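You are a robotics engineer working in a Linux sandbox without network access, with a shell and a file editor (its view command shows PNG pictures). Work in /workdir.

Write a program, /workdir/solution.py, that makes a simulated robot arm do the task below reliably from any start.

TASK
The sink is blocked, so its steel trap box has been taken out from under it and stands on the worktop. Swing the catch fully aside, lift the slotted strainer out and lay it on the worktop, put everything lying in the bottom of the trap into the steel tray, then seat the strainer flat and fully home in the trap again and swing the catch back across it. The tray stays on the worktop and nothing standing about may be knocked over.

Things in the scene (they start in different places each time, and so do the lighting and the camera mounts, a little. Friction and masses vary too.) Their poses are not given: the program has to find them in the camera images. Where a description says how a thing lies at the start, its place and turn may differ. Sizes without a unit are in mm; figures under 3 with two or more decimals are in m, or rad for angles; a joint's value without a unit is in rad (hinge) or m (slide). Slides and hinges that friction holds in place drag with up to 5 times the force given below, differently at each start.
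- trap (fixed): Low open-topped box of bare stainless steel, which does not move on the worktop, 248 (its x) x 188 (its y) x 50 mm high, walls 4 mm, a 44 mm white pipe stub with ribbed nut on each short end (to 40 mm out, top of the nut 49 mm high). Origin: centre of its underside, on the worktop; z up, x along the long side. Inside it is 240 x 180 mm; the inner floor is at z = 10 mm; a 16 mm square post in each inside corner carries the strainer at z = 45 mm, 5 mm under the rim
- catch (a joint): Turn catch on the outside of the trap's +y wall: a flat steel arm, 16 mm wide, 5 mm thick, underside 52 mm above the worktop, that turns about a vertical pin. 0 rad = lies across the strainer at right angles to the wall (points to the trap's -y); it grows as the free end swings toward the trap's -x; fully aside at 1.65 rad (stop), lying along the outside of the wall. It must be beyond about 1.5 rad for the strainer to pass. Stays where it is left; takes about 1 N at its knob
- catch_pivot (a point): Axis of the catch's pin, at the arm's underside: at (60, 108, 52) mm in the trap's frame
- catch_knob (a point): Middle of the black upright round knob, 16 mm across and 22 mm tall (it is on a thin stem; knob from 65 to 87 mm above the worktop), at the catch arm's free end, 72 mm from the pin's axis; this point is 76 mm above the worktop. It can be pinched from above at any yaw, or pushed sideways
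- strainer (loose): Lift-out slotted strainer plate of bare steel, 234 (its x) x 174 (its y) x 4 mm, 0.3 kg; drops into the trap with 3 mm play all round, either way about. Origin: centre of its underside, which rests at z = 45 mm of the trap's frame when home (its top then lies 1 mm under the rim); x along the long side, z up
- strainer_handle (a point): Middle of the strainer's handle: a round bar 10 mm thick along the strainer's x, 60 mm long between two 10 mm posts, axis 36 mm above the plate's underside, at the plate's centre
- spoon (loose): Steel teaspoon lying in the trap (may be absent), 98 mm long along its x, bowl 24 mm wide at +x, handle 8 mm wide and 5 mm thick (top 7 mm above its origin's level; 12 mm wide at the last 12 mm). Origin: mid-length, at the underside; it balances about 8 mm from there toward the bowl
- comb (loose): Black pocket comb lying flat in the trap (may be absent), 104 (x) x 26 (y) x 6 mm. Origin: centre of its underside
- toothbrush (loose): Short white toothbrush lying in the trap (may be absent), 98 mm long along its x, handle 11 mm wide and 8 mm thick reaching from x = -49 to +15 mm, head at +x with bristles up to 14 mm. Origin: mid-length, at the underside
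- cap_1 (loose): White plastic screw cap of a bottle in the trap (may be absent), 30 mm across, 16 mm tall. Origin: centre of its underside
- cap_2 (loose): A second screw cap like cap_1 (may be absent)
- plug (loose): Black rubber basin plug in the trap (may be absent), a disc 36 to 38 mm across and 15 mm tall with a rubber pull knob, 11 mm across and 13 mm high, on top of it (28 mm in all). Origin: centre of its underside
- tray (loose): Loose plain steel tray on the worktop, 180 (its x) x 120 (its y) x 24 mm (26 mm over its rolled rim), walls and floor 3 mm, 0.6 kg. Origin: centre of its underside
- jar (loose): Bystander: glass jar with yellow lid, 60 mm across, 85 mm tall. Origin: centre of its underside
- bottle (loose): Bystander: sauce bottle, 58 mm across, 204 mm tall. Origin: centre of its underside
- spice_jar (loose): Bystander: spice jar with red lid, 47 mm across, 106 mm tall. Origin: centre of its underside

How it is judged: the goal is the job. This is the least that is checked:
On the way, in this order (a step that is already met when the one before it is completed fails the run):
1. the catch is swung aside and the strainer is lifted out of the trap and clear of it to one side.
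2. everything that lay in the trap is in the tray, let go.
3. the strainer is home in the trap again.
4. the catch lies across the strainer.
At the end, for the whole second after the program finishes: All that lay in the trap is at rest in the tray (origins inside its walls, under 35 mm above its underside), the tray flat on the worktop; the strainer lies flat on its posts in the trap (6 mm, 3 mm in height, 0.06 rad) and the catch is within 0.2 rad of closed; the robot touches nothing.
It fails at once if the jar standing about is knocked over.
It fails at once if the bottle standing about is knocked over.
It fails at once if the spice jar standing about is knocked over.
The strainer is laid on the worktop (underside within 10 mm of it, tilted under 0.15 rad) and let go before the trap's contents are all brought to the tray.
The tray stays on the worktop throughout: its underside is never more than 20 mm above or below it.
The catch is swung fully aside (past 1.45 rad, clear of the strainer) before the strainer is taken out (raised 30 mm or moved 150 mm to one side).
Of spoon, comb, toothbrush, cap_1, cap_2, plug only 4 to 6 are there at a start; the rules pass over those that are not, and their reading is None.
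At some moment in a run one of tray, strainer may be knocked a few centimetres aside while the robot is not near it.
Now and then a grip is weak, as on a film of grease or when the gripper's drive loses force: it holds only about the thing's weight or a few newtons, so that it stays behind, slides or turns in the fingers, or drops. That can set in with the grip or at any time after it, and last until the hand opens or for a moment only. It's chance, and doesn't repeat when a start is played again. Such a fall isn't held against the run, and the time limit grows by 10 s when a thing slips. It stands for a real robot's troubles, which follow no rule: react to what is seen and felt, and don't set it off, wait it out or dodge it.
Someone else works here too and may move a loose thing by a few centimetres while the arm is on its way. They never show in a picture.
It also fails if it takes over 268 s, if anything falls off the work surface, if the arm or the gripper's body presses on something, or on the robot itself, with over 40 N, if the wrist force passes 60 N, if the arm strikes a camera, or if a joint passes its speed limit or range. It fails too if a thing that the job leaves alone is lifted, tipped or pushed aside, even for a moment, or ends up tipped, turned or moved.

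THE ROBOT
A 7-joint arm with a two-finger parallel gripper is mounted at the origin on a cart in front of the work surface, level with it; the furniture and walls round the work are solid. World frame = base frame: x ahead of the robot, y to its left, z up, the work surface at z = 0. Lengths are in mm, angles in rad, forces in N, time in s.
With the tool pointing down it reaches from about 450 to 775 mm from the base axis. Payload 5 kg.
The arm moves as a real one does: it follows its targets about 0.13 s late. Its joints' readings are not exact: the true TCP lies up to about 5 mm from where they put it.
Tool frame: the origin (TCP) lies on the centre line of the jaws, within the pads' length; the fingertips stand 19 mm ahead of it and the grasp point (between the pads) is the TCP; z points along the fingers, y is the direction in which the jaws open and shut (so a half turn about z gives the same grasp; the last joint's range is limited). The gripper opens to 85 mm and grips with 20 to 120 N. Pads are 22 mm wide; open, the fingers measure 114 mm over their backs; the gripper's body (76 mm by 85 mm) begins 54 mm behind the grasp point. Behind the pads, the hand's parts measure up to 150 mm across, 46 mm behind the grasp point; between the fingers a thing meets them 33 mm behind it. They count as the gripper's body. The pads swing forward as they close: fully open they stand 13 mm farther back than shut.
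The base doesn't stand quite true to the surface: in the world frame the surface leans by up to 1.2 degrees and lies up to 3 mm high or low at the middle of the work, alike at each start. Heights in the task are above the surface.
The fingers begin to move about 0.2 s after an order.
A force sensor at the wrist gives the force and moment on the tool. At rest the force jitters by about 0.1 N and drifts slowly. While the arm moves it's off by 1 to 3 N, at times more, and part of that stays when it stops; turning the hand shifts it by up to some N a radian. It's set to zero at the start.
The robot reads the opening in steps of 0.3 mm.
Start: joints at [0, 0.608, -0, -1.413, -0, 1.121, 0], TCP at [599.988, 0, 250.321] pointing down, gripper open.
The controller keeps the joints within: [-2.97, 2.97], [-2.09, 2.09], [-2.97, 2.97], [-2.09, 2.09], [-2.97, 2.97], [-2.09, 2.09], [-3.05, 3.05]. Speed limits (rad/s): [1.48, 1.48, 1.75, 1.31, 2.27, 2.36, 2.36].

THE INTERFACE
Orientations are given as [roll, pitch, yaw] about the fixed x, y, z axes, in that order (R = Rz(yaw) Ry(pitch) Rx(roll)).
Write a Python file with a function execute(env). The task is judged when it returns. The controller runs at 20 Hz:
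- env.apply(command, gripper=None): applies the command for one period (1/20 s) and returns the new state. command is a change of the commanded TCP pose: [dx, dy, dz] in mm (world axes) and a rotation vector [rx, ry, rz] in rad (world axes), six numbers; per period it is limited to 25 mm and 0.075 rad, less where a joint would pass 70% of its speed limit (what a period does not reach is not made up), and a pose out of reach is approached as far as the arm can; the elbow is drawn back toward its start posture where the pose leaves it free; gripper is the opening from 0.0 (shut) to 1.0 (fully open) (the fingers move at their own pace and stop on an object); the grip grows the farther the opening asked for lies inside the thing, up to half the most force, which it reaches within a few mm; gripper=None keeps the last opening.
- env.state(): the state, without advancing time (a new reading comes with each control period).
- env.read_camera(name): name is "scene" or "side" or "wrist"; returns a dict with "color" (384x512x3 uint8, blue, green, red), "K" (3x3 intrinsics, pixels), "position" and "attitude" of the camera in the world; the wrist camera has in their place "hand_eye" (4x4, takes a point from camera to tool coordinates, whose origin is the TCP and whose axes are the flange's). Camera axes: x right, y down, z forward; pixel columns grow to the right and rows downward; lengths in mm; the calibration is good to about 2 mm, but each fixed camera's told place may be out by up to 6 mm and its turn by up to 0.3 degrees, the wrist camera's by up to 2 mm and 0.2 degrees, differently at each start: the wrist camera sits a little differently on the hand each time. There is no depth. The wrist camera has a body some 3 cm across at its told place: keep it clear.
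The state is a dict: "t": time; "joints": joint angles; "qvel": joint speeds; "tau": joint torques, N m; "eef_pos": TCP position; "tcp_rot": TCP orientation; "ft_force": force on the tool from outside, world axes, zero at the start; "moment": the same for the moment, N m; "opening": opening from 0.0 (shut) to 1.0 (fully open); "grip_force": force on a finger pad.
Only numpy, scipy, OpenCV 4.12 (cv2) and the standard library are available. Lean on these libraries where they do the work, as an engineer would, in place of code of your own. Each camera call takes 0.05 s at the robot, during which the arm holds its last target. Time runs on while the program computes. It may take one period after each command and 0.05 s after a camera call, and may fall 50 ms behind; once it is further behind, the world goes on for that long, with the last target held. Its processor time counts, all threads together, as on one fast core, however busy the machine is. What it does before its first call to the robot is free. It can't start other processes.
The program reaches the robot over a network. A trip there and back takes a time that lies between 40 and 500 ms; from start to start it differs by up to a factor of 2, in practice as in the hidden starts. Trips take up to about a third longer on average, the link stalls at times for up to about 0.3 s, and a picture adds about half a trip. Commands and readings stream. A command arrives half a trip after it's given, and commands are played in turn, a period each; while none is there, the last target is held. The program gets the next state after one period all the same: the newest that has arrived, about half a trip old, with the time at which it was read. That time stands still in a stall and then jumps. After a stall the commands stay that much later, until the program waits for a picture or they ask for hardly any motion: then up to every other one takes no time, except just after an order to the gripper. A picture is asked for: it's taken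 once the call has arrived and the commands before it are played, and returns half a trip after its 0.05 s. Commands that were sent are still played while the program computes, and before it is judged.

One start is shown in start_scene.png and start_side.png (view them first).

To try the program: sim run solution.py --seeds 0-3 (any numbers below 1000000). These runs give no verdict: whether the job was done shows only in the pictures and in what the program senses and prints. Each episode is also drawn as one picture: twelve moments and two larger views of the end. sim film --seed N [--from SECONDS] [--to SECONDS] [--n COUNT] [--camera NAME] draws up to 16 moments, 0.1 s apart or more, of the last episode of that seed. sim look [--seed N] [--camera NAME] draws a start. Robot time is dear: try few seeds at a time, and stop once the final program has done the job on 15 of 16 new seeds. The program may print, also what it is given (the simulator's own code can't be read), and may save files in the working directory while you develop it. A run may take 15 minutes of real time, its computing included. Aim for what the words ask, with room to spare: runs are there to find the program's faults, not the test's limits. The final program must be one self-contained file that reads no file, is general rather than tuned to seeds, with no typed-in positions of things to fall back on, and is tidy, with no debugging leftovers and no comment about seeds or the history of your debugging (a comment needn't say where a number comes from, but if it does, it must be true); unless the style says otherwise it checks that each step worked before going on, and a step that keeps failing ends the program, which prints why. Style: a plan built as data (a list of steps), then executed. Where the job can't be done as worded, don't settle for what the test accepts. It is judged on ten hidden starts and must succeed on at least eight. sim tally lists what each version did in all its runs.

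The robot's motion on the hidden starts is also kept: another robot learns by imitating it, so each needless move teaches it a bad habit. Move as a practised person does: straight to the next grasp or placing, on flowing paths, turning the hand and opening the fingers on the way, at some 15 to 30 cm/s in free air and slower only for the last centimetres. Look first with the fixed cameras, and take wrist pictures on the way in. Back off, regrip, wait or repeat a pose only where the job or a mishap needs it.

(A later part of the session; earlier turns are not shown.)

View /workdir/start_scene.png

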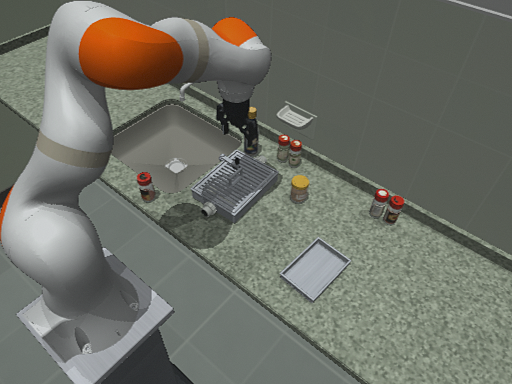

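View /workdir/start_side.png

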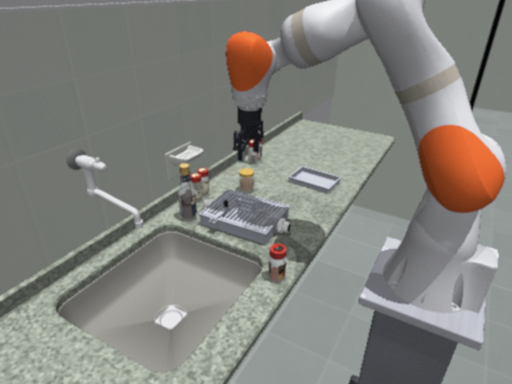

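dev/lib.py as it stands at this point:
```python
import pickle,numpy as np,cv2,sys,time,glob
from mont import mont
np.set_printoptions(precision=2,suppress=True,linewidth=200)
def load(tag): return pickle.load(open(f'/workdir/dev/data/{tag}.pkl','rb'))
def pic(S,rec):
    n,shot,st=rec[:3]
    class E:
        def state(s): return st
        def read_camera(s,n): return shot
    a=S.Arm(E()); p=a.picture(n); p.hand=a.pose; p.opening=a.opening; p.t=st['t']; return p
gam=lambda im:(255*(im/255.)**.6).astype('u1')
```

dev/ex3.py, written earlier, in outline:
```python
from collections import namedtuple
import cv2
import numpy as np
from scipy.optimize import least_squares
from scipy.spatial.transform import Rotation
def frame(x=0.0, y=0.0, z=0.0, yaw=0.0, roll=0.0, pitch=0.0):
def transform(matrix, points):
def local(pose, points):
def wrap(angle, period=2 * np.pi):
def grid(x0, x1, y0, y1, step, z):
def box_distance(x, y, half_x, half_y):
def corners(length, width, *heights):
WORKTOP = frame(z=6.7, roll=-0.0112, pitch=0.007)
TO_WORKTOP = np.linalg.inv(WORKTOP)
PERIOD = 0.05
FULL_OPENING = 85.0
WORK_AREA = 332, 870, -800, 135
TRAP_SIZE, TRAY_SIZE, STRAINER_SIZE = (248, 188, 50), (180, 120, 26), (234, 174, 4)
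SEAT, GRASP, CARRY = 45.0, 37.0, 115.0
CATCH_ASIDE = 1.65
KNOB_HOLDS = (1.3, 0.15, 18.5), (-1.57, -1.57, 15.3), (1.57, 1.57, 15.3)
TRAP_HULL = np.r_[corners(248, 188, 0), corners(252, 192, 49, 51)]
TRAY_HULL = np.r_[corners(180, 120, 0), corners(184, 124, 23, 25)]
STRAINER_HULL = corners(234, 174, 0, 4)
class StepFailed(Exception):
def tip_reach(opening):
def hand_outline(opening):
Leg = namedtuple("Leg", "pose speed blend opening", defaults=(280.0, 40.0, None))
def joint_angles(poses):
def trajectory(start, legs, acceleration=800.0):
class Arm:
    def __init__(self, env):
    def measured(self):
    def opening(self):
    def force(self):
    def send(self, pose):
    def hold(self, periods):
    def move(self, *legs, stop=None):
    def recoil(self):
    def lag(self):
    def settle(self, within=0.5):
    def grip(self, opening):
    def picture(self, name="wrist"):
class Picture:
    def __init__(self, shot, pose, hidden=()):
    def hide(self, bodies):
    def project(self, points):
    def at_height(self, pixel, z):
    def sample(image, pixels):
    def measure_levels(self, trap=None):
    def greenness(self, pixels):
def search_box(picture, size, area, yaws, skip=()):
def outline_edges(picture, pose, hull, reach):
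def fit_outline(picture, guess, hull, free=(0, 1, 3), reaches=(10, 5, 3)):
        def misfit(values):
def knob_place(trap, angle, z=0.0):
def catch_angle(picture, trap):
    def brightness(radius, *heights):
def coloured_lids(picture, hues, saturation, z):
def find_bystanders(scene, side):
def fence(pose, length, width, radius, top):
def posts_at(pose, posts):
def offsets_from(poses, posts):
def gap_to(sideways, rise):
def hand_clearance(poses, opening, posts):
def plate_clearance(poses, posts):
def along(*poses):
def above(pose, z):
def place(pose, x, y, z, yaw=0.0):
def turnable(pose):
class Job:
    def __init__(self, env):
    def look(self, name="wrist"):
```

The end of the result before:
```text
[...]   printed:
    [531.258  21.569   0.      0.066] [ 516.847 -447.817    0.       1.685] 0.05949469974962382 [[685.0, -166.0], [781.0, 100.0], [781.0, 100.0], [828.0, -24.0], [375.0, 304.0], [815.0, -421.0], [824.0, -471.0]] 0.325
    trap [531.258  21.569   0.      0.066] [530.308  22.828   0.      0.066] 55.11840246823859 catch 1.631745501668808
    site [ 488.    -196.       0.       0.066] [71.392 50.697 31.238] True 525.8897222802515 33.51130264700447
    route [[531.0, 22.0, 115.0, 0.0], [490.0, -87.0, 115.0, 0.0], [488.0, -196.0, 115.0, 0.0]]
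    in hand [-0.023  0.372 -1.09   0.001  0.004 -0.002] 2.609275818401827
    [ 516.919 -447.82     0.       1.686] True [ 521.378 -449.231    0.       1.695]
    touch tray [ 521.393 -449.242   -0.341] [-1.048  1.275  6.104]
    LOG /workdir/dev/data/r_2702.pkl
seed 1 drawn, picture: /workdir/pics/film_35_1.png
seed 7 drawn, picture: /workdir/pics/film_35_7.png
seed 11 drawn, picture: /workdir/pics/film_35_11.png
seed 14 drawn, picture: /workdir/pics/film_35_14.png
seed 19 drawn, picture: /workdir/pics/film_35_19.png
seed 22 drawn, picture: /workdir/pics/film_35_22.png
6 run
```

```bash
cd /workdir/dev; cat > t14.py <<'E'
from lib import *
import ex3 as S
ims=[]
for s in (1,7,11,14,19,22):
    r=load(f'ex3_{s}');w=[x for x in r['pics'] if x[0]=='wrist']
    ims+=[x[1]['color'][:300] for x in w[3:7]]
mont(ims,4,'o.png',1)
E
python3 t14.py
```

View /workdir/dev/o.png

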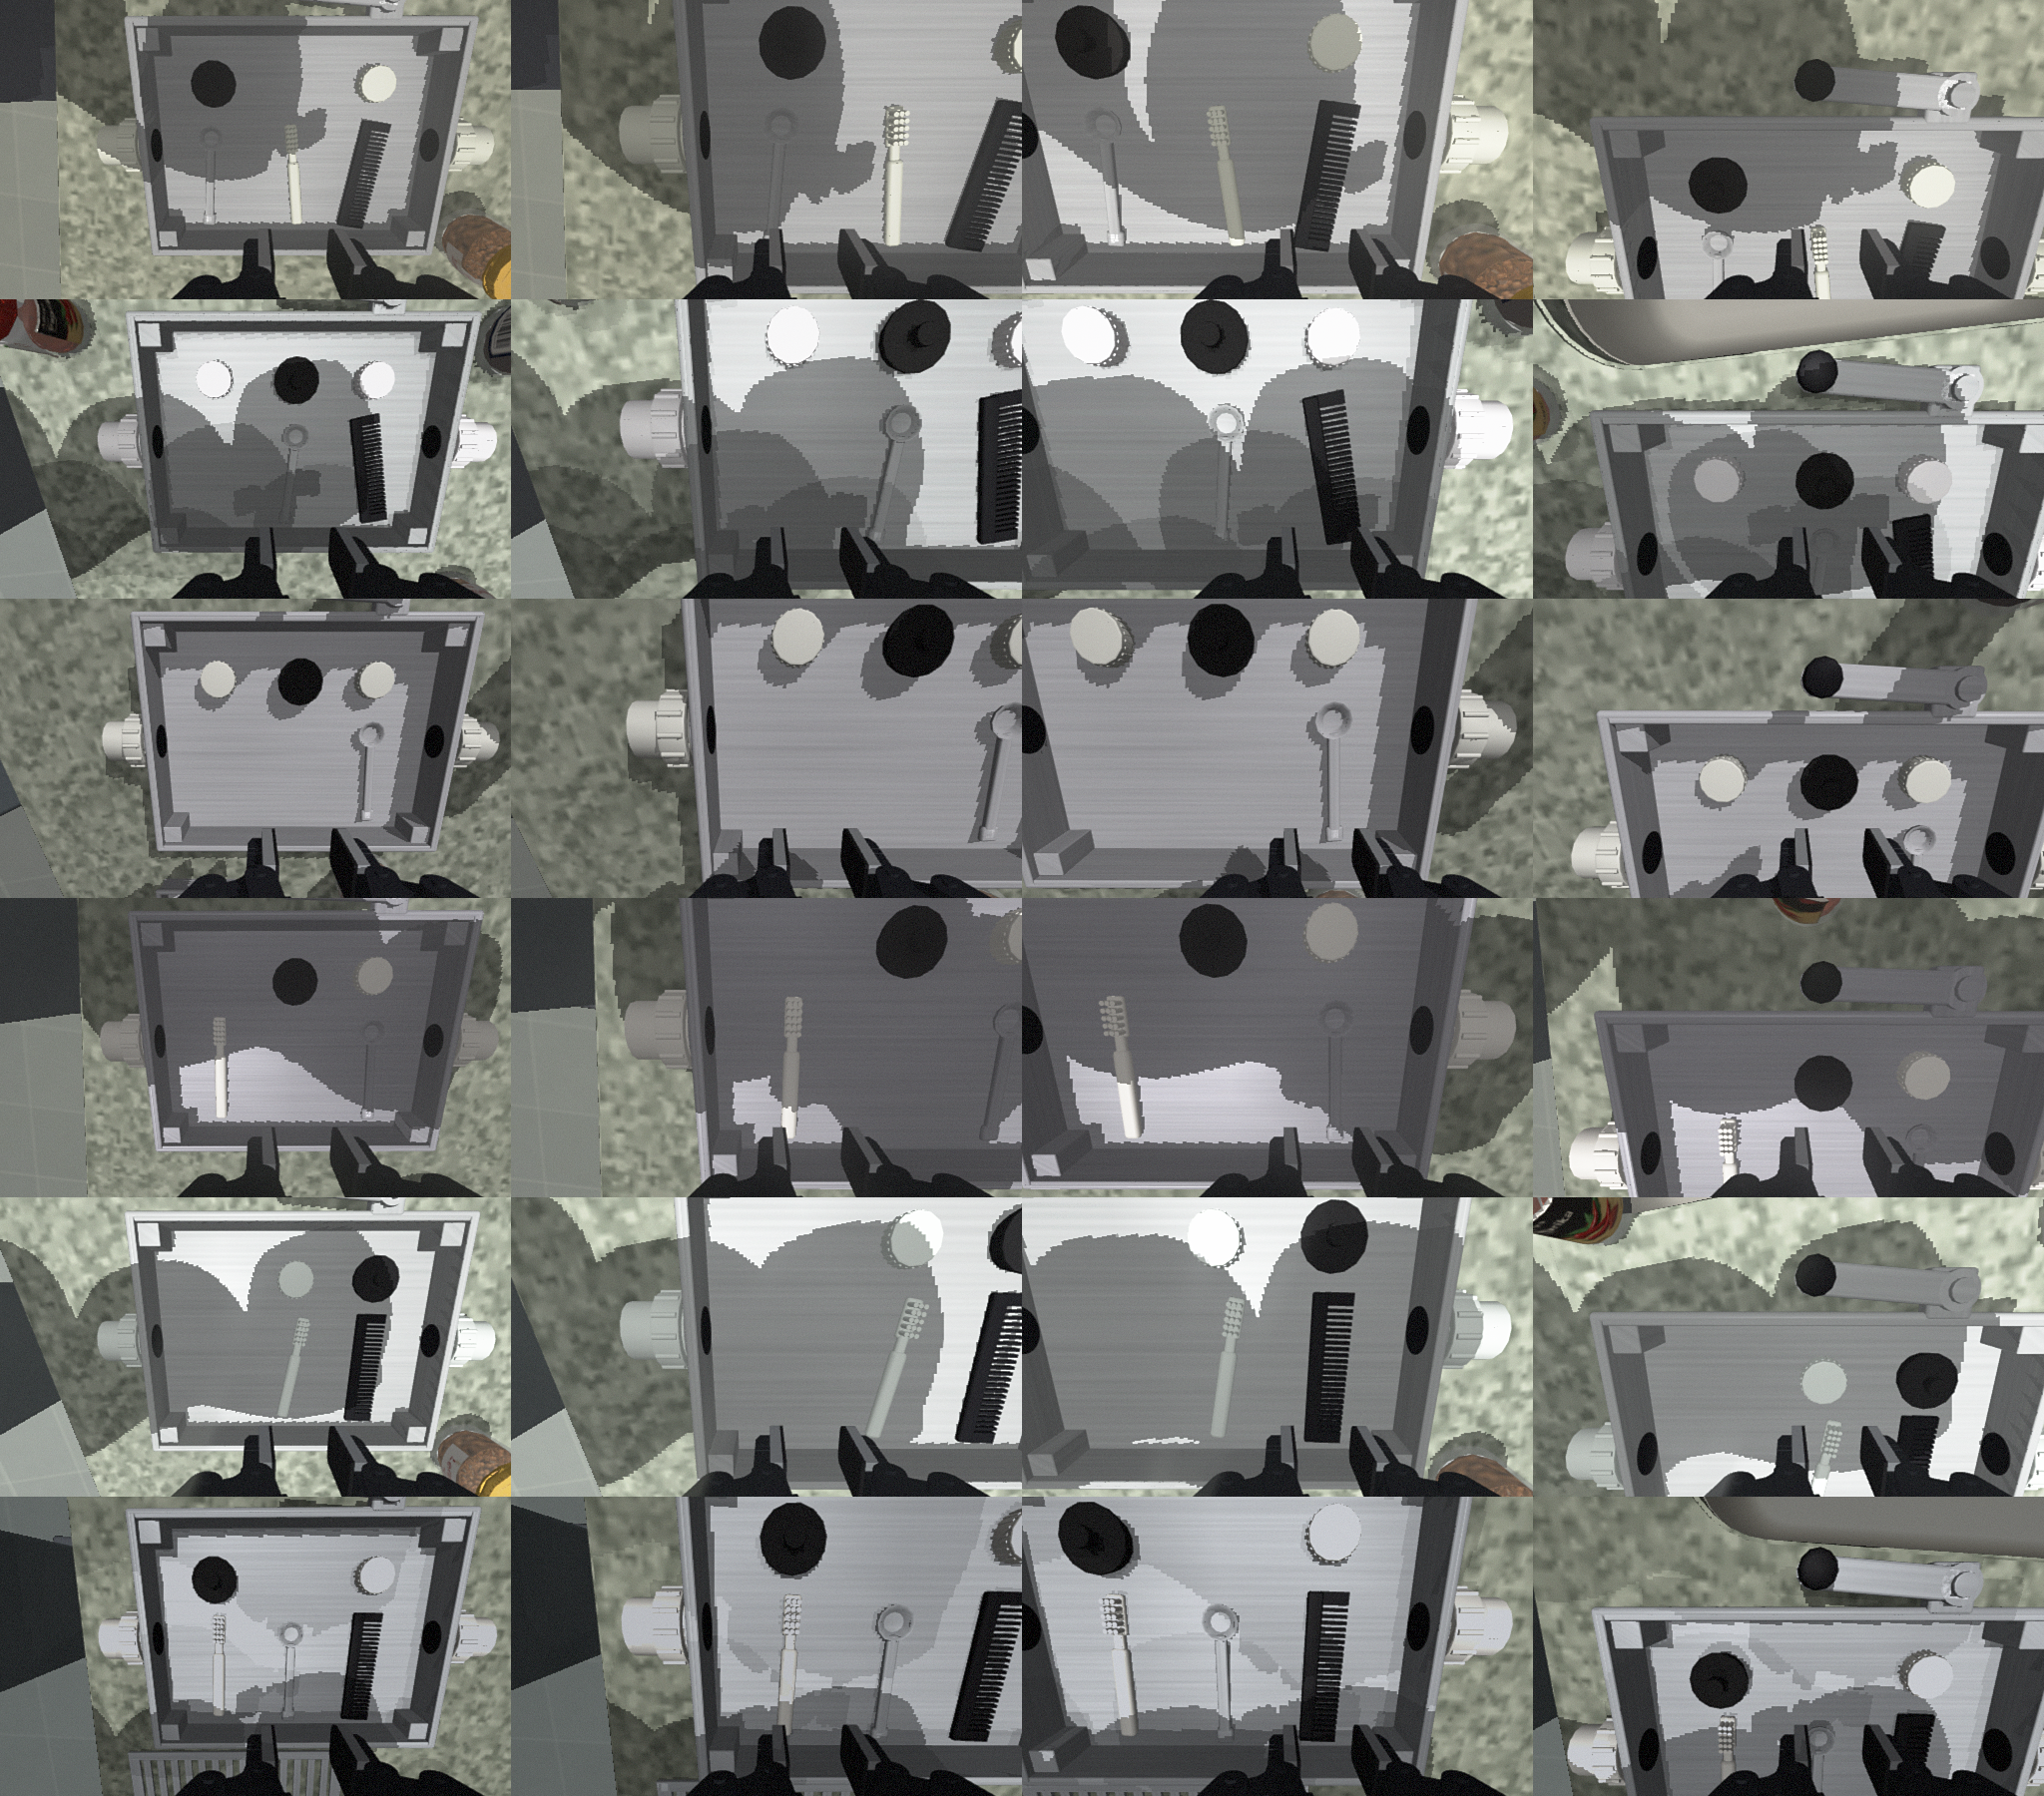

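```bash
cd /workdir/dev; cat > part2b.py <<'E'
# ---------------------------------------------------------------- the small things
# An outline is a list of parts; a part has one row per edge point: x, y, direction of the outward normal.


def arc_part(x, radius, first, last, count=8):
    angles = np.linspace(first, last, count, endpoint=False)
    return np.c_[x + radius * np.cos(angles), radius * np.sin(angles), angles]


def side_part(x0, x1, y, count=8):
    return np.c_[np.linspace(x0, x1, count), np.full(count, y), np.full(count, np.sign(y) * np.pi / 2)]


def end_part(x, half):
    return np.c_[np.full(3, x), np.linspace(-half, half, 3), np.full(3, 0 if x > 0 else np.pi)]


def disc(radius):
    return [arc_part(0, radius, a, a + np.pi / 2) for a in np.arange(4) * np.pi / 2]


def rod(spans, half):
    return [side_part(x0, x1, side * half) for x0, x1 in spans for side in (-1, 1)]


# level: height of the outline above the thing's underside; contrast: step in log brightness into the thing.
Kind = namedtuple("Kind", "length width height level blur contrast outline turns threshold")
KINDS = {
    "comb": Kind(104, 26, 6, 4, 2.0, -0.6, rod([(-48, -3), (3, 48)], 12.5) + [np.r_[end_part(-52, 8), end_part(52, 8)]], np.pi, 0.5),
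    "plug": Kind(38, 38, 28, 8, 2.0, -0.6, disc(19), 0, 0.55),
    "cap": Kind(30, 30, 16, 16, 1.2, 0.12, disc(14.3), 0, 0.6),
    "toothbrush": Kind(98, 11, 14, 6, 1.4, 0.12, rod([(-45, -17), (-14, 13)], 5) + [np.r_[end_part(-48.5, 2), end_part(48.5, 3), side_part(28, 45, 6, 3), side_part(28, 45, -6, 3)]], 2 * np.pi, 0.5),
    "spoon": Kind(98, 8, 7, 6, 0.9, 0.03, rod([(-34, -8), (-5, 21)], 3.0) + [np.r_[arc_part(37, 6.5, 0, 2 * np.pi, 12), end_part(-47.5, 3), side_part(-46, -39, 5, 2), side_part(-46, -39, -5, 2)]], 2 * np.pi, 0.45),
}
Thing = namedtuple("Thing", "name pose length width height")


def edge_responses(view, kind, bins=16):
    """For each direction, how much the view looks like the thing's edge with that outward normal."""
    hidden = np.isnan(view)
    smooth = cv2.GaussianBlur(np.log(np.where(hidden, 100, view) + 8), (0, 0), kind.blur)
    scale = -2.5 * kind.blur / kind.contrast / 8
    gx, gy = (cv2.Sobel(smooth, cv2.CV_32F, *order, scale=scale) for order in ((0, 1), (1, 0)))
    size = np.hypot(gx, gy) + 1e-6
    strength = size / np.hypot(size, 0.7)
    hidden = cv2.dilate(hidden.astype(np.uint8), np.ones((int(3 * kind.blur) * 2 + 1,) * 2)) > 0
    responses = []
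    for angle in np.arange(bins // 2) * 2 * np.pi / bins:
        cos = (gx * np.float32(np.cos(angle)) + gy * np.float32(np.sin(angle))) / size
        responses.append(strength * cos * cos * cos)
    responses += [-response for response in responses]
    for response in responses:
        response[hidden] = 0.25
    return responses


def match_outline(responses, kind, window, yaws):
    """Best (score, row, column, yaw) of the outline with its origin within the window of cells."""
    i0, i1, j0, j1 = window
    best = (-1, 0, 0, 0)
    for yaw in yaws:
        cos, sin = np.cos(yaw), np.sin(yaw)
        parts = []
        for part in kind.outline:
            rows = np.round(part[:, 0] * cos - part[:, 1] * sin).astype(int)
            columns = np.round(part[:, 0] * sin + part[:, 1] * cos).astype(int)
            bins = np.round((part[:, 2] + yaw) * len(responses) / (2 * np.pi)).astype(int) % len(responses)
            total = np.zeros((i1 - i0, j1 - j0), np.float32)
            for i, j, b in zip(rows.tolist(), columns.tolist(), bins.tolist()):
                total += responses[b][i0 + i:i1 + i, j0 + j:j1 + j]
            parts.append(total / len(part))
        score = 0.65 * sum(parts) / len(parts) + 0.35 * np.minimum.reduce(parts)
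        i, j = np.unravel_index(score.argmax(), score.shape)
        if score[i, j] > best[0]:
            best = (score[i, j], i0 + i, j0 + j, yaw)
    return best


Basin = namedtuple("Basin", "pose half_x half_y floor rim")


def find_thing(picture, basin, name, others=(), near=None):
    """Looks for one thing on the floor of the trap or the tray, leaving out the places of the others."""
    kind, pad = KINDS[name], 56
    cells = grid(-basin.half_x - pad, basin.half_x + pad, -basin.half_y - pad, basin.half_y + pad, 1, basin.floor + kind.level)
    world = transform(frame(*basin.pose), cells)
    view = picture.sample(picture.grey, picture.project(world))
    eye = local(basin.pose, picture.pose[:3, 3])
    at_rim = cells + (eye - cells) * (basin.rim - cells[0, 0, 2]) / (eye[2] - cells[0, 0, 2])
    limits = np.array([basin.half_x, basin.half_y])
    view[((np.abs(cells[..., :2]) > limits + 2) | (np.abs(at_rim[..., :2]) > limits)).any(-1)] = np.nan
    responses = edge_responses(view, kind)
    for other in others:
        x, y = np.moveaxis(local(other.pose, world)[..., :2], -1, 0)
        taken = box_distance(x, y, (other.length - other.width) / 2, 0) < other.width / 2 + 1
        for response in responses:
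            response[taken] = 0
    window = np.array([pad + 5, cells.shape[0] - pad - 5, pad + 5, cells.shape[1] - pad - 5])
    yaws = np.arange(0, kind.turns or 0.01, 0.07)
    if near is not None:
        i, j = np.round(local(basin.pose, near[:3])[:2] + limits + pad).astype(int)
        window = np.r_[np.clip([i - 7, i + 8], *window[:2] + [-1, 1]), np.clip([j - 7, j + 8], *window[2:] + [-1, 1])]
        yaws = near[3] - basin.pose[3] + np.arange(-0.1, 0.11, 0.05) if kind.turns else yaws
    score, i, j, yaw = match_outline(responses, kind, window, yaws)
    if kind.turns:
        score, i, j, yaw = match_outline(responses, kind, (i - 2, i + 3, j - 2, j + 3), yaw + np.arange(-0.045, 0.05, 0.015))
    return score, Thing(name, np.r_[world[i, j, :2], basin.floor, basin.pose[3] + yaw], kind.length, kind.width, kind.height)


E
cat part1.py part2.py part2b.py part3.py > ex4.py
cat > t15.py <<'E'
from lib import *
import ex4 as S
truth={1:'comb plug cap toothbrush spoon',7:'comb plug cap cap spoon',11:'plug cap cap spoon',14:'plug cap toothbrush spoon',19:'comb plug cap toothbrush',22:'comb plug cap toothbrush spoon',3:'cap cap toothbrush spoon'}
ims=[]
for s in truth:
    r=load(f'ex3_{s}' if s!=3 else 'ex2_3');P={x[0]:x for x in r['pics'][:3]}
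    class E:
        def state(s): return P['wrist'][2]
        def read_camera(s,n): return P[n][1]
    j=S.Job(E());j.survey();w=[x for x in r['pics'] if x[0]=='wrist'];b=S.Basin(j.trap,120,90,10,52)
    for rec in (w[3:6] if s!=3 else [w[6],w[7],w[9]]):
        p=pic(S,rec);found=[];tr=truth[s].split();out='';im=p.color.copy();t=time.process_time()
        for n in 'comb plug cap cap toothbrush spoon'.split():
            sc,th=S.find_thing(p,b,n,found);ex=n in tr
            if ex: tr.remove(n);found.append(th)
            l=S.local(j.trap,th.pose[:3]);out+=f"{n[:4]} {'+' if ex else '-'}{sc:.2f} "+(f"({l[0]:4.0f},{l[1]:4.0f},{th.pose[3]-j.trap[3]:.2f}) " if ex else ' '*17)
            for q in np.concatenate(S.KINDS[n].outline):
                u=p.project(S.transform(S.frame(*th.pose),[q[0],q[1],S.KINDS[n].level]));cv2.circle(im,tuple(np.round(u).astype(int)),0 if not ex else 1,(0,255,0) if ex else (0,0,255),-1)
        print(s,out,round(time.process_time()-t,2));ims.append(im[:280])
mont(ims,3,'o.png',1)
E
python3 t15.py
```

```text
1 comb +0.68 (  67, -35,1.42) plug +0.87 ( -71,  48,0.00) cap +0.90 (  68,  48,0.00) cap -0.37                  toot +0.74 (   2, -36,1.67) spoo +0.58 ( -32,  81,0.00)  0.3
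1 comb +0.53 (  65, -37,1.44) plug +0.72 ( -70,  48,0.00) cap +0.43 ( -28,   4,0.00) cap -0.35                  toot +0.65 (   3, -38,1.61) spoo +0.68 ( -78, -35,1.50)  0.31
1 comb +0.65 (  67, -36,1.43) plug +0.71 ( -72,  48,0.00) cap +0.40 ( -54, -62,0.00) cap -0.38                  toot +0.66 (   1, -35,1.68) spoo +0.57 ( -22, -77,0.00)  0.32
7 comb +0.88 (  72, -31,1.78) plug +0.92 (   0,  50,0.00) cap +0.84 (  67,  50,0.00) cap +0.67 ( -69,  51,0.00) toot -0.43                  spoo +0.78 (  -2, -35,1.49)  0.32
7 comb +0.51 (  70, -31,1.80) plug +0.69 (   0,  51,0.00) cap +0.67 ( -70,  51,0.00) cap +0.36 (  64,  50,0.00) toot -0.35                  spoo +0.81 (  -2, -34,1.47)  0.32
7 comb +0.74 (  73, -31,1.78) plug +0.71 (  -1,  51,0.00) cap +0.78 ( -70,  51,0.00) cap +0.67 (  67,  50,0.00) toot -0.43                  spoo +0.83 (  -1, -34,1.47)  0.33
11 comb -0.31                  plug +0.93 (   4,  49,0.00) cap +0.90 ( -65,  52,0.00) cap +0.87 (  66,  51,0.00) toot -0.35                  spoo +0.64 (  73, -39,1.64)  0.32
11 comb -0.31                  plug +0.77 (   4,  46,0.00) cap +0.88 ( -67,  51,0.00) cap +0.46 (-102,  44,0.00) toot -0.37                  spoo +0.61 (  73, -39,1.62)  0.36
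11 comb -0.31                  plug +0.77 (   2,  46,0.00) cap +0.91 ( -65,  51,0.00) cap +0.86 (  67,  51,0.00) toot -0.35                  spoo +0.73 (  73, -39,1.64)  0.34
14 comb -0.28                  plug +0.87 (  -1,  48,0.00) cap +0.90 (  64,  52,0.00) cap -0.32                  toot +0.80 ( -68, -30,1.54) spoo +0.54 ( -79,  83,3.15)  0.31
14 comb -0.27                  plug +0.75 (   0,  46,0.00) cap +0.48 ( -53, -65,0.00) cap -0.44                  toot +0.66 ( -68, -31,4.71) spoo +0.46 (  47, -85,3.15)  0.32
14 comb -0.29                  plug +0.73 (  -3,  46,0.00) cap +0.87 (  65,  51,0.00) cap -0.39                  toot +0.75 ( -67, -31,1.51) spoo +0.50 ( -17, -33,3.31)  0.32
19 comb +0.82 (  68, -32,1.54) plug +0.92 (  68,  50,0.00) cap +0.89 (  -1,  49,0.00) cap -0.43                  toot +0.76 (   0, -30,1.40) spoo -0.60                   0.35
19 comb +0.63 (  66, -32,1.57) plug +0.42 (  63,  48,0.00) cap +0.61 (  -0,  49,0.00) cap -0.43                  toot +0.66 (   1, -34,1.32) spoo -0.51                   0.36
19 comb +0.79 (  68, -31,1.54) plug +0.74 (  68,  48,0.00) cap +0.66 (  -1,  48,0.00) cap -0.33                  toot +0.79 (  -0, -32,1.40) spoo -0.63                   0.43
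22 comb +0.82 (  64, -31,1.54) plug +0.94 ( -70,  48,0.00) cap +0.85 (  66,  52,0.00) cap -0.39                  toot +0.58 ( -51,  75,0.00) spoo +0.60 ( -70, -38,4.69)  0.48
22 comb +0.72 (  63, -31,1.54) plug +0.82 ( -69,  45,0.00) cap +0.39 (-102, -39,0.00) cap -0.39                  toot +0.49 (-112,  16,1.54) spoo +0.61 (  -4, -41,4.69)  0.44
22 comb +0.79 (  65, -31,1.54) plug +0.73 ( -71,  48,0.00) cap +0.70 (  67,  51,0.00) cap -0.40                  toot +0.56 ( -71, -39,1.60) spoo +0.62 (  -2, -37,1.57)  0.43
3 comb -0.31                  plug -0.32                  cap +0.66 (  67,  50,0.00) cap +0.33 (   4,  75,0.00) toot +0.73 ( -76, -31,1.43) spoo +0.63 (  71, -33,1.53)  0.31
3 comb -0.27                  plug -0.25                  cap +0.79 (   1,  50,0.00) cap +0.36 (  65,  47,0.00) toot +0.74 ( -76, -31,1.34) spoo +0.56 (  24, -74,3.15)  0.3
3 comb -0.27                  plug -0.26                  cap +0.34 ( -80, -82,0.00) cap +0.33 ( -27,  51,0.00) toot +0.56 ( -75, -31,1.36) spoo +0.49 (  30, -74,0.01)  0.31
```

```bash
cd /workdir/dev; cat > ds.py <<'E'
from lib import *
GT={1:dict(spoon=(-78,-35,1.50),toothbrush=(2,-36,1.67),comb=(67,-35,1.42),plug=(-71,48,0),cap=(68,48,0)),
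7:dict(comb=(72,-31,1.78),plug=(0,50,0),cap=(67,50,0),cap2=(-69,51,0),spoon=(-2,-35,1.48)),
11:dict(plug=(4,49,0),cap=(-65,52,0),cap2=(66,51,0),spoon=(73,-39,1.64)),
14:dict(plug=(-1,48,0),cap=(64,52,0),toothbrush=(-68,-30,1.54),spoon=(66,-33,1.62)),
19:dict(comb=(68,-32,1.54),plug=(68,50,0),cap=(-1,49,0),toothbrush=(0,-30,1.4)),
22:dict(comb=(64,-31,1.54),plug=(-70,48,0),cap=(66,52,0),toothbrush=(-71,-37,1.6),spoon=(-2,-37,1.57)),
3:dict(cap=(67,50,0),cap2=(1,50,0),toothbrush=(-76,-31,1.36),spoon=(71,-33,1.54))}
def data(S):
  for s in GT:
    r=load(f'ex3_{s}' if s!=3 else 'ex2_3');P={x[0]:x for x in r['pics'][:3]}
    class E:
        def state(s): return P['wrist'][2]
        def read_camera(s,n): return P[n][1]
    j=S.Job(E());j.survey();w=[x for x in r['pics'] if x[0]=='wrist']
    for rec in (w[3:6] if s!=3 else [w[7],w[8],w[10]]):
        p=pic(S,rec);p.levels=j.levels['wrist'];yield s,j,p
E
cat > t16.py <<'E'
from ds import *
import ex4 as S
ims=[]
for name in('spoon','toothbrush'):
  for s,j,p in data(S):
    if name not in GT[s]: continue
    x,y,a=GT[s][name];G=S.transform(S.frame(*S.place(j.trap,x,y,10,a)),S.grid(-62,62,-22,22,.25,6))
    L=np.log(np.nan_to_num(p.sample(p.grey,p.project(G)),nan=90)+8);im=np.clip((L-np.median(L))*(500 if name=='spoon' else 250)+128,0,255).astype('u1')
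    im[::40,:6]=255;ims.append(im)
mont(ims,11,'o.png',1)
E
python3 t16.py
```

View /workdir/dev/o.png

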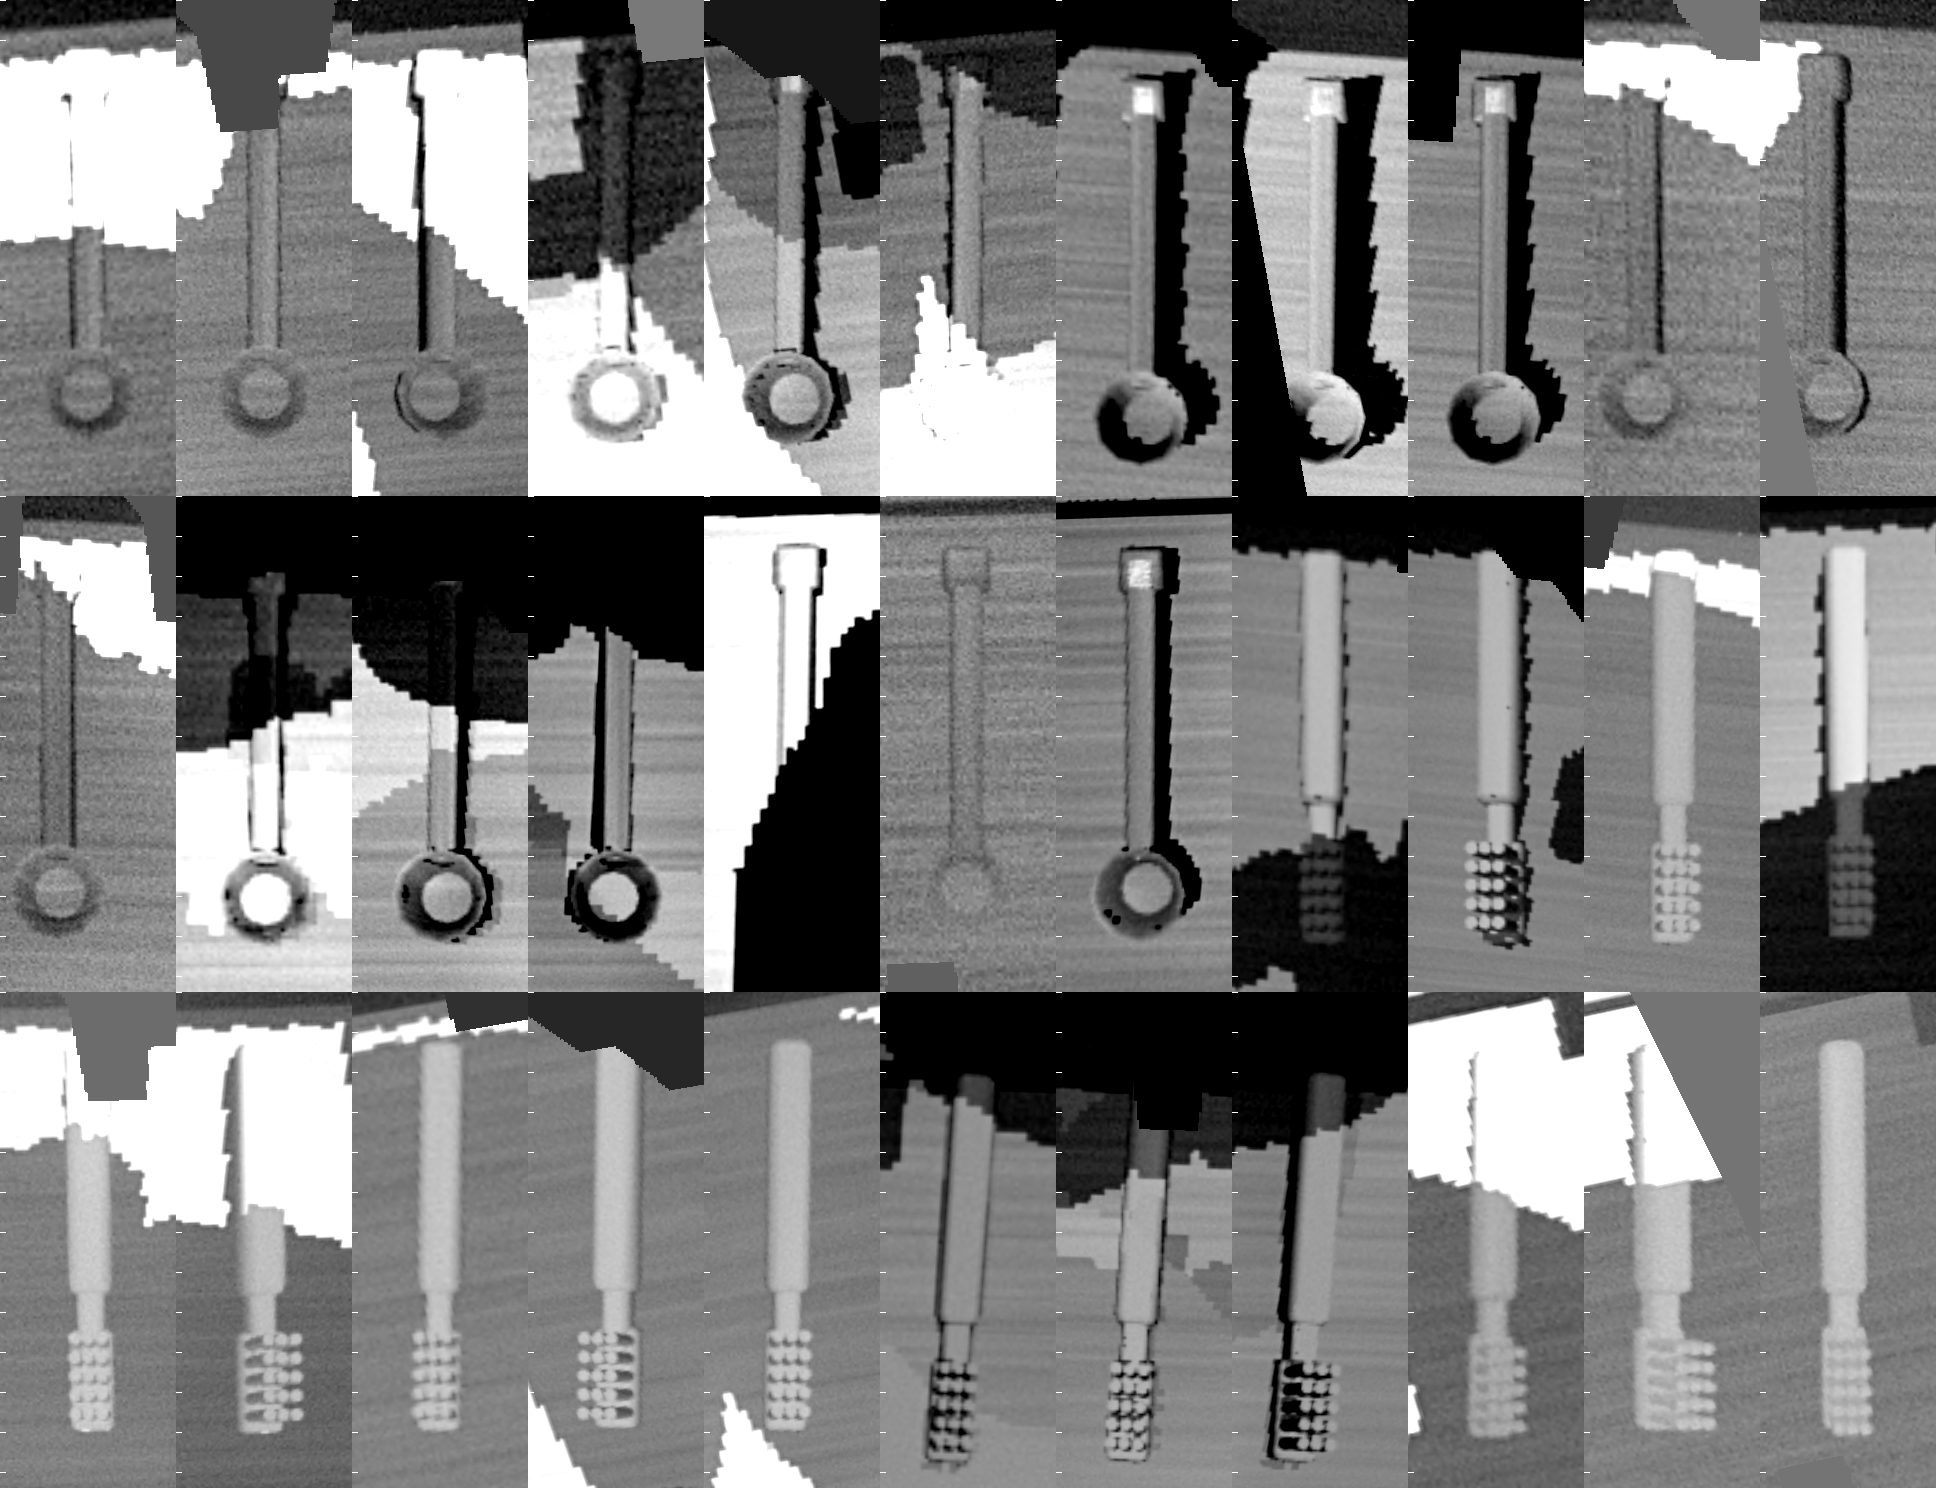

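```bash
cd /workdir/dev; python3 - <<'E'
s=open('part2b.py').read()
a=s.index("def disc");b=s.index("Thing = ")
s=s[:a]+'''def disc(radius, x=0, parts=4):
    return [arc_part(x, radius, a, a + 2 * np.pi / parts) for a in np.arange(parts) * 2 * np.pi / parts]


def rod(spans, half):
    return [side_part(x0, x1, side * half) for x0, x1 in spans for side in (-1, 1)]


def reverse(parts):
    """One part made of edges whose step in brightness goes the other way."""
    return np.concatenate(parts) + [0, 0, np.pi]


COMB = rod([(-48, -3), (3, 48)], 12.5) + [np.r_[end_part(-52, 8), end_part(52, 8)]]
TOOTHBRUSH = rod([(-45, -17), (-14, 13)], 5.2) + [
    np.r_[end_part(-48.5, 2), end_part(48.5, 3), side_part(18, 22, 3.5, 2), side_part(18, 22, -3.5, 2)],
    np.r_[side_part(28, 45, 6, 4), side_part(28, 45, -6, 4)]]
SPOON = [side_part(-34, 22, y, 14) for y in (-2.9, 2.9)] + disc(6.2, 37, 2) + [
    np.r_[reverse(rod([(-34, 22)], 5)), reverse([arc_part(37, 11.5, -2.4, 2.8, 14)])]]

# level: height of the outline above the thing's underside; contrast: step in log brightness into the thing.
Kind = namedtuple("Kind", "length width height level blur contrast outline turns threshold")
KINDS = {
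    "comb": Kind(104, 26, 6, 4, 2.0, -0.6, COMB, np.pi, 0.5),
    "plug": Kind(38, 38, 28, 8, 2.0, -0.6, disc(19), 0, 0.55),
    "cap": Kind(30, 30, 16, 16, 1.2, 0.12, disc(14.3), 0, 0.6),
    "toothbrush": Kind(98, 11, 14, 6, 1.2, 0.12, TOOTHBRUSH, 2 * np.pi, 0.5),
    "spoon": Kind(98, 8, 7, 4, 0.9, 0.03, SPOON, 2 * np.pi, 0.45),
}
'''+s[b:]
s=s.replace('''    size = np.hypot(gx, gy) + 1e-6
''','''    hidden = cv2.dilate(hidden.astype(np.uint8), np.ones((int(2 * kind.blur + 1) * 2 + 1,) * 2)) > 0
    if kind.contrast > 0:
        streaks = np.ma.median(np.ma.array(gy, mask=hidden)[::4], axis=0).filled(0)
        gy -= np.where((~hidden).sum(0) > 130, streaks, 0)
    size = np.hypot(gx, gy) + 1e-6
''').replace('''    hidden = cv2.dilate(hidden.astype(np.uint8), np.ones((int(3 * kind.blur) * 2 + 1,) * 2)) > 0
''','').replace("response[hidden] = 0.25","response[hidden] = 0.15")
open('part2b.py','w').write(s)
E
cat part1.py part2.py part2b.py part3.py > ex4.py
cat > t15.py <<'E'
from ds import *
import ex4 as S
import multiprocessing as mp
D=list(data(S))
def one(k):
    s,j,p=D[k];b=S.Basin(j.trap,120,90,10,52);out=''
    T={n:S.Thing(n,S.place(j.trap,x,y,10,a),*S.KINDS[n.rstrip('2')][:3]) for n,(x,y,a) in GT[s].items()}
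    for n in 'comb plug cap toothbrush spoon'.split():
        if n in T:
            sc,th=S.find_thing(p,b,n,[t for m,t in T.items() if m!=n],T[n].pose);l=S.local(j.trap,th.pose[:3]);out+=f"{n[:4]} {sc:.2f} ({l[0]-GT[s][n][0]:2.0f},{l[1]-GT[s][n][1]:2.0f})"
        else: out+=f"{n[:4]} "+' '*12
        order='comb plug cap cap2 toothbrush spoon'.split()
        mask=[t._replace(width=max(t.width,24 if m=='spoon' else 0),length=t.length+4) for m,t in T.items() if order.index(m)<=order.index(n)+(n=='cap')]
        sc,th=S.find_thing(p,b,n,mask);l=S.local(j.trap,th.pose[:3]);out+=f" F{sc:.2f} "+(f"({l[0]:4.0f},{l[1]:3.0f},{th.pose[3]-j.trap[3]:.1f})|" if n in('spoon','toothbrush') else '|')
    return f'{s:2d} '+out
for l in mp.Pool(4).map(one,range(len(D))): print(l)
E
python3 t15.py
```

```text
 1 comb 0.66 (-1,-1) F0.24 |plug 0.87 ( 0,-0) F0.20 |cap 0.90 ( 0,-0) F0.30 |toot 0.66 ( 0,-2) F0.32 (  49, 80,3.2)|spoo 0.73 ( 0,-1) F0.28 (  53, 84,-0.0)|
 1 comb 0.51 (-1,-1) F0.27 |plug 0.77 ( 1,-2) F0.28 |cap 0.24 (-2,-3) F0.43 |toot 0.56 ( 1,-3) F0.29 ( -11,-39,4.8)|spoo 0.75 ( 0,-1) F0.23 ( -96,-52,0.0)|
 1 comb 0.62 ( 0,-1) F0.24 |plug 0.73 (-1,-2) F0.25 |cap 0.16 ( 2, 2) F0.32 |toot 0.63 (-1, 0) F0.44 ( 110,-34,4.7)|spoo 0.60 (-1,-1) F0.23 (  16, 13,-0.0)|
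 7 comb 0.88 (-0,-0) F0.26 |plug 0.92 ( 0, 0) F0.25 |cap 0.84 ( 0, 0) F0.39 |toot              F0.32 ( 111, 26,4.7)|spoo 0.70 ( 1, 0) F0.31 ( -77, 70,3.2)|
 7 comb 0.46 (-3,-1) F0.30 |plug 0.69 ( 1,-1) F0.28 |cap 0.27 (-3, 0) F0.29 |toot              F0.30 (  53,-41,4.9)|spoo 0.63 ( 1, 0) F0.25 ( -16,-85,0.1)|
 7 comb 0.72 ( 1, 0) F0.23 |plug 0.72 (-2,-1) F0.22 |cap 0.65 ( 0, 0) F0.31 |toot              F0.40 ( 110,-41,1.7)|spoo 0.74 ( 0, 1) F0.23 (-107, 67,4.6)|
11 comb              F0.25 |plug 0.93 ( 0, 0) F0.23 |cap 0.89 (-1,-1) F0.42 |toot              F0.32 (-110,-25,1.6)|spoo 0.43 ( 0, 4) F0.30 (  77, 66,-0.0)|
11 comb              F0.24 |plug 0.85 ( 0,-3) F0.25 |cap 0.89 (-2,-1) F0.41 |toot              F0.32 (-112,-25,1.5)|spoo 0.43 ( 0, 4) F0.31 ( -76,-85,3.1)|
11 comb              F0.25 |plug 0.84 (-2,-3) F0.24 |cap 0.91 ( 0,-1) F0.35 |toot              F0.32 (-107,-25,4.7)|spoo 0.57 ( 0, 5) F0.27 ( -73,-57,3.2)|
14 comb              F0.20 |plug 0.87 (-0, 0) F0.17 |cap 0.90 ( 0, 1) F0.31 |toot 0.78 (-0,-0) F0.30 (-112, 25,4.7)|spoo 0.56 ( 8, 0) F0.28 ( 112, 82,3.1)|
14 comb              F0.19 |plug 0.82 ( 1,-2) F0.22 |cap 0.27 (-1, 0) F0.46 |toot 0.58 ( 0, 2) F0.27 (-113, 20,1.6)|spoo 0.39 ( 8, 0) F0.21 ( 102,-45,4.4)|
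14 comb              F0.22 |plug 0.80 (-2,-2) F0.19 |cap 0.87 ( 1,-1) F0.28 |toot 0.76 ( 1,-1) F0.29 ( -11,-33,3.3)|spoo 0.69 ( 8, 0) F0.26 (-113,-36,4.8)|
19 comb 0.84 (-0, 1) F0.28 |plug 0.92 (-0,-0) F0.37 |cap 0.90 ( 0, 0) F0.34 |toot 0.76 ( 0, 0) F0.38 ( -71,-77,6.1)|spoo              F0.27 (   7,-83,0.1)|
19 comb 0.62 (-2,-1) F0.30 |plug 0.36 (-6,-1) F0.26 |cap 0.61 ( 1,-0) F0.40 |toot 0.64 (-0,-2) F0.31 (  47,-39,4.7)|spoo              F0.30 ( -63,-86,3.1)|
19 comb 0.78 ( 1,-0) F0.27 |plug 0.73 (-0,-1) F0.21 |cap 0.67 (-0,-1) F0.27 |toot 0.78 (-0,-2) F0.31 (-111,-24,1.5)|spoo              F0.30 ( -59,-84,3.1)|
22 comb 0.81 ( 0,-1) F0.28 |plug 0.94 ( 0, 0) F0.29 |cap 0.85 ( 0, 0) F0.39 |toot 0.17 (-4, 6) F0.32 (-112,-13,4.8)|spoo 0.80 ( 0, 1) F0.28 (  60,-85,0.0)|
22 comb 0.72 (-1,-2) F0.31 |plug 0.89 ( 1,-2) F0.29 |cap 0.27 (-2,-1) F0.41 |toot 0.27 ( 1, 6) F0.48 (-113, 16,1.6)|spoo 0.76 (-1, 1) F0.32 ( -57,-72,3.0)|
22 comb 0.78 ( 1,-1) F0.29 |plug 0.79 (-1,-2) F0.27 |cap 0.69 ( 1,-1) F0.34 |toot 0.48 ( 0, 6) F0.32 (-106,-12,4.7)|spoo 0.88 ( 0, 1) F0.26 ( -95, -9,0.0)|
 3 comb              F0.20 |plug              F0.25 |cap 0.35 (-2,-3) F0.36 |toot 0.71 ( 0, 1) F0.32 ( -54,-82,0.0)|spoo 0.63 (-1,-1) F0.28 ( -60,-85,3.2)|
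 3 comb              F0.21 |plug              F0.18 |cap 0.20 ( 4,-7) F0.28 |toot 0.53 ( 2,-2) F0.35 ( -21,-72,2.7)|spoo 0.46 ( 0,-0) F0.27 ( -47,-72,3.1)|
 3 comb              F0.19 |plug              F0.22 |cap 0.88 ( 1, 1) F0.24 |toot 0.82 ( 1,-1) F0.36 (  52, 81,3.2)|spoo 0.84 ( 1,-0) F0.26 ( -91, -4,3.1)|
```

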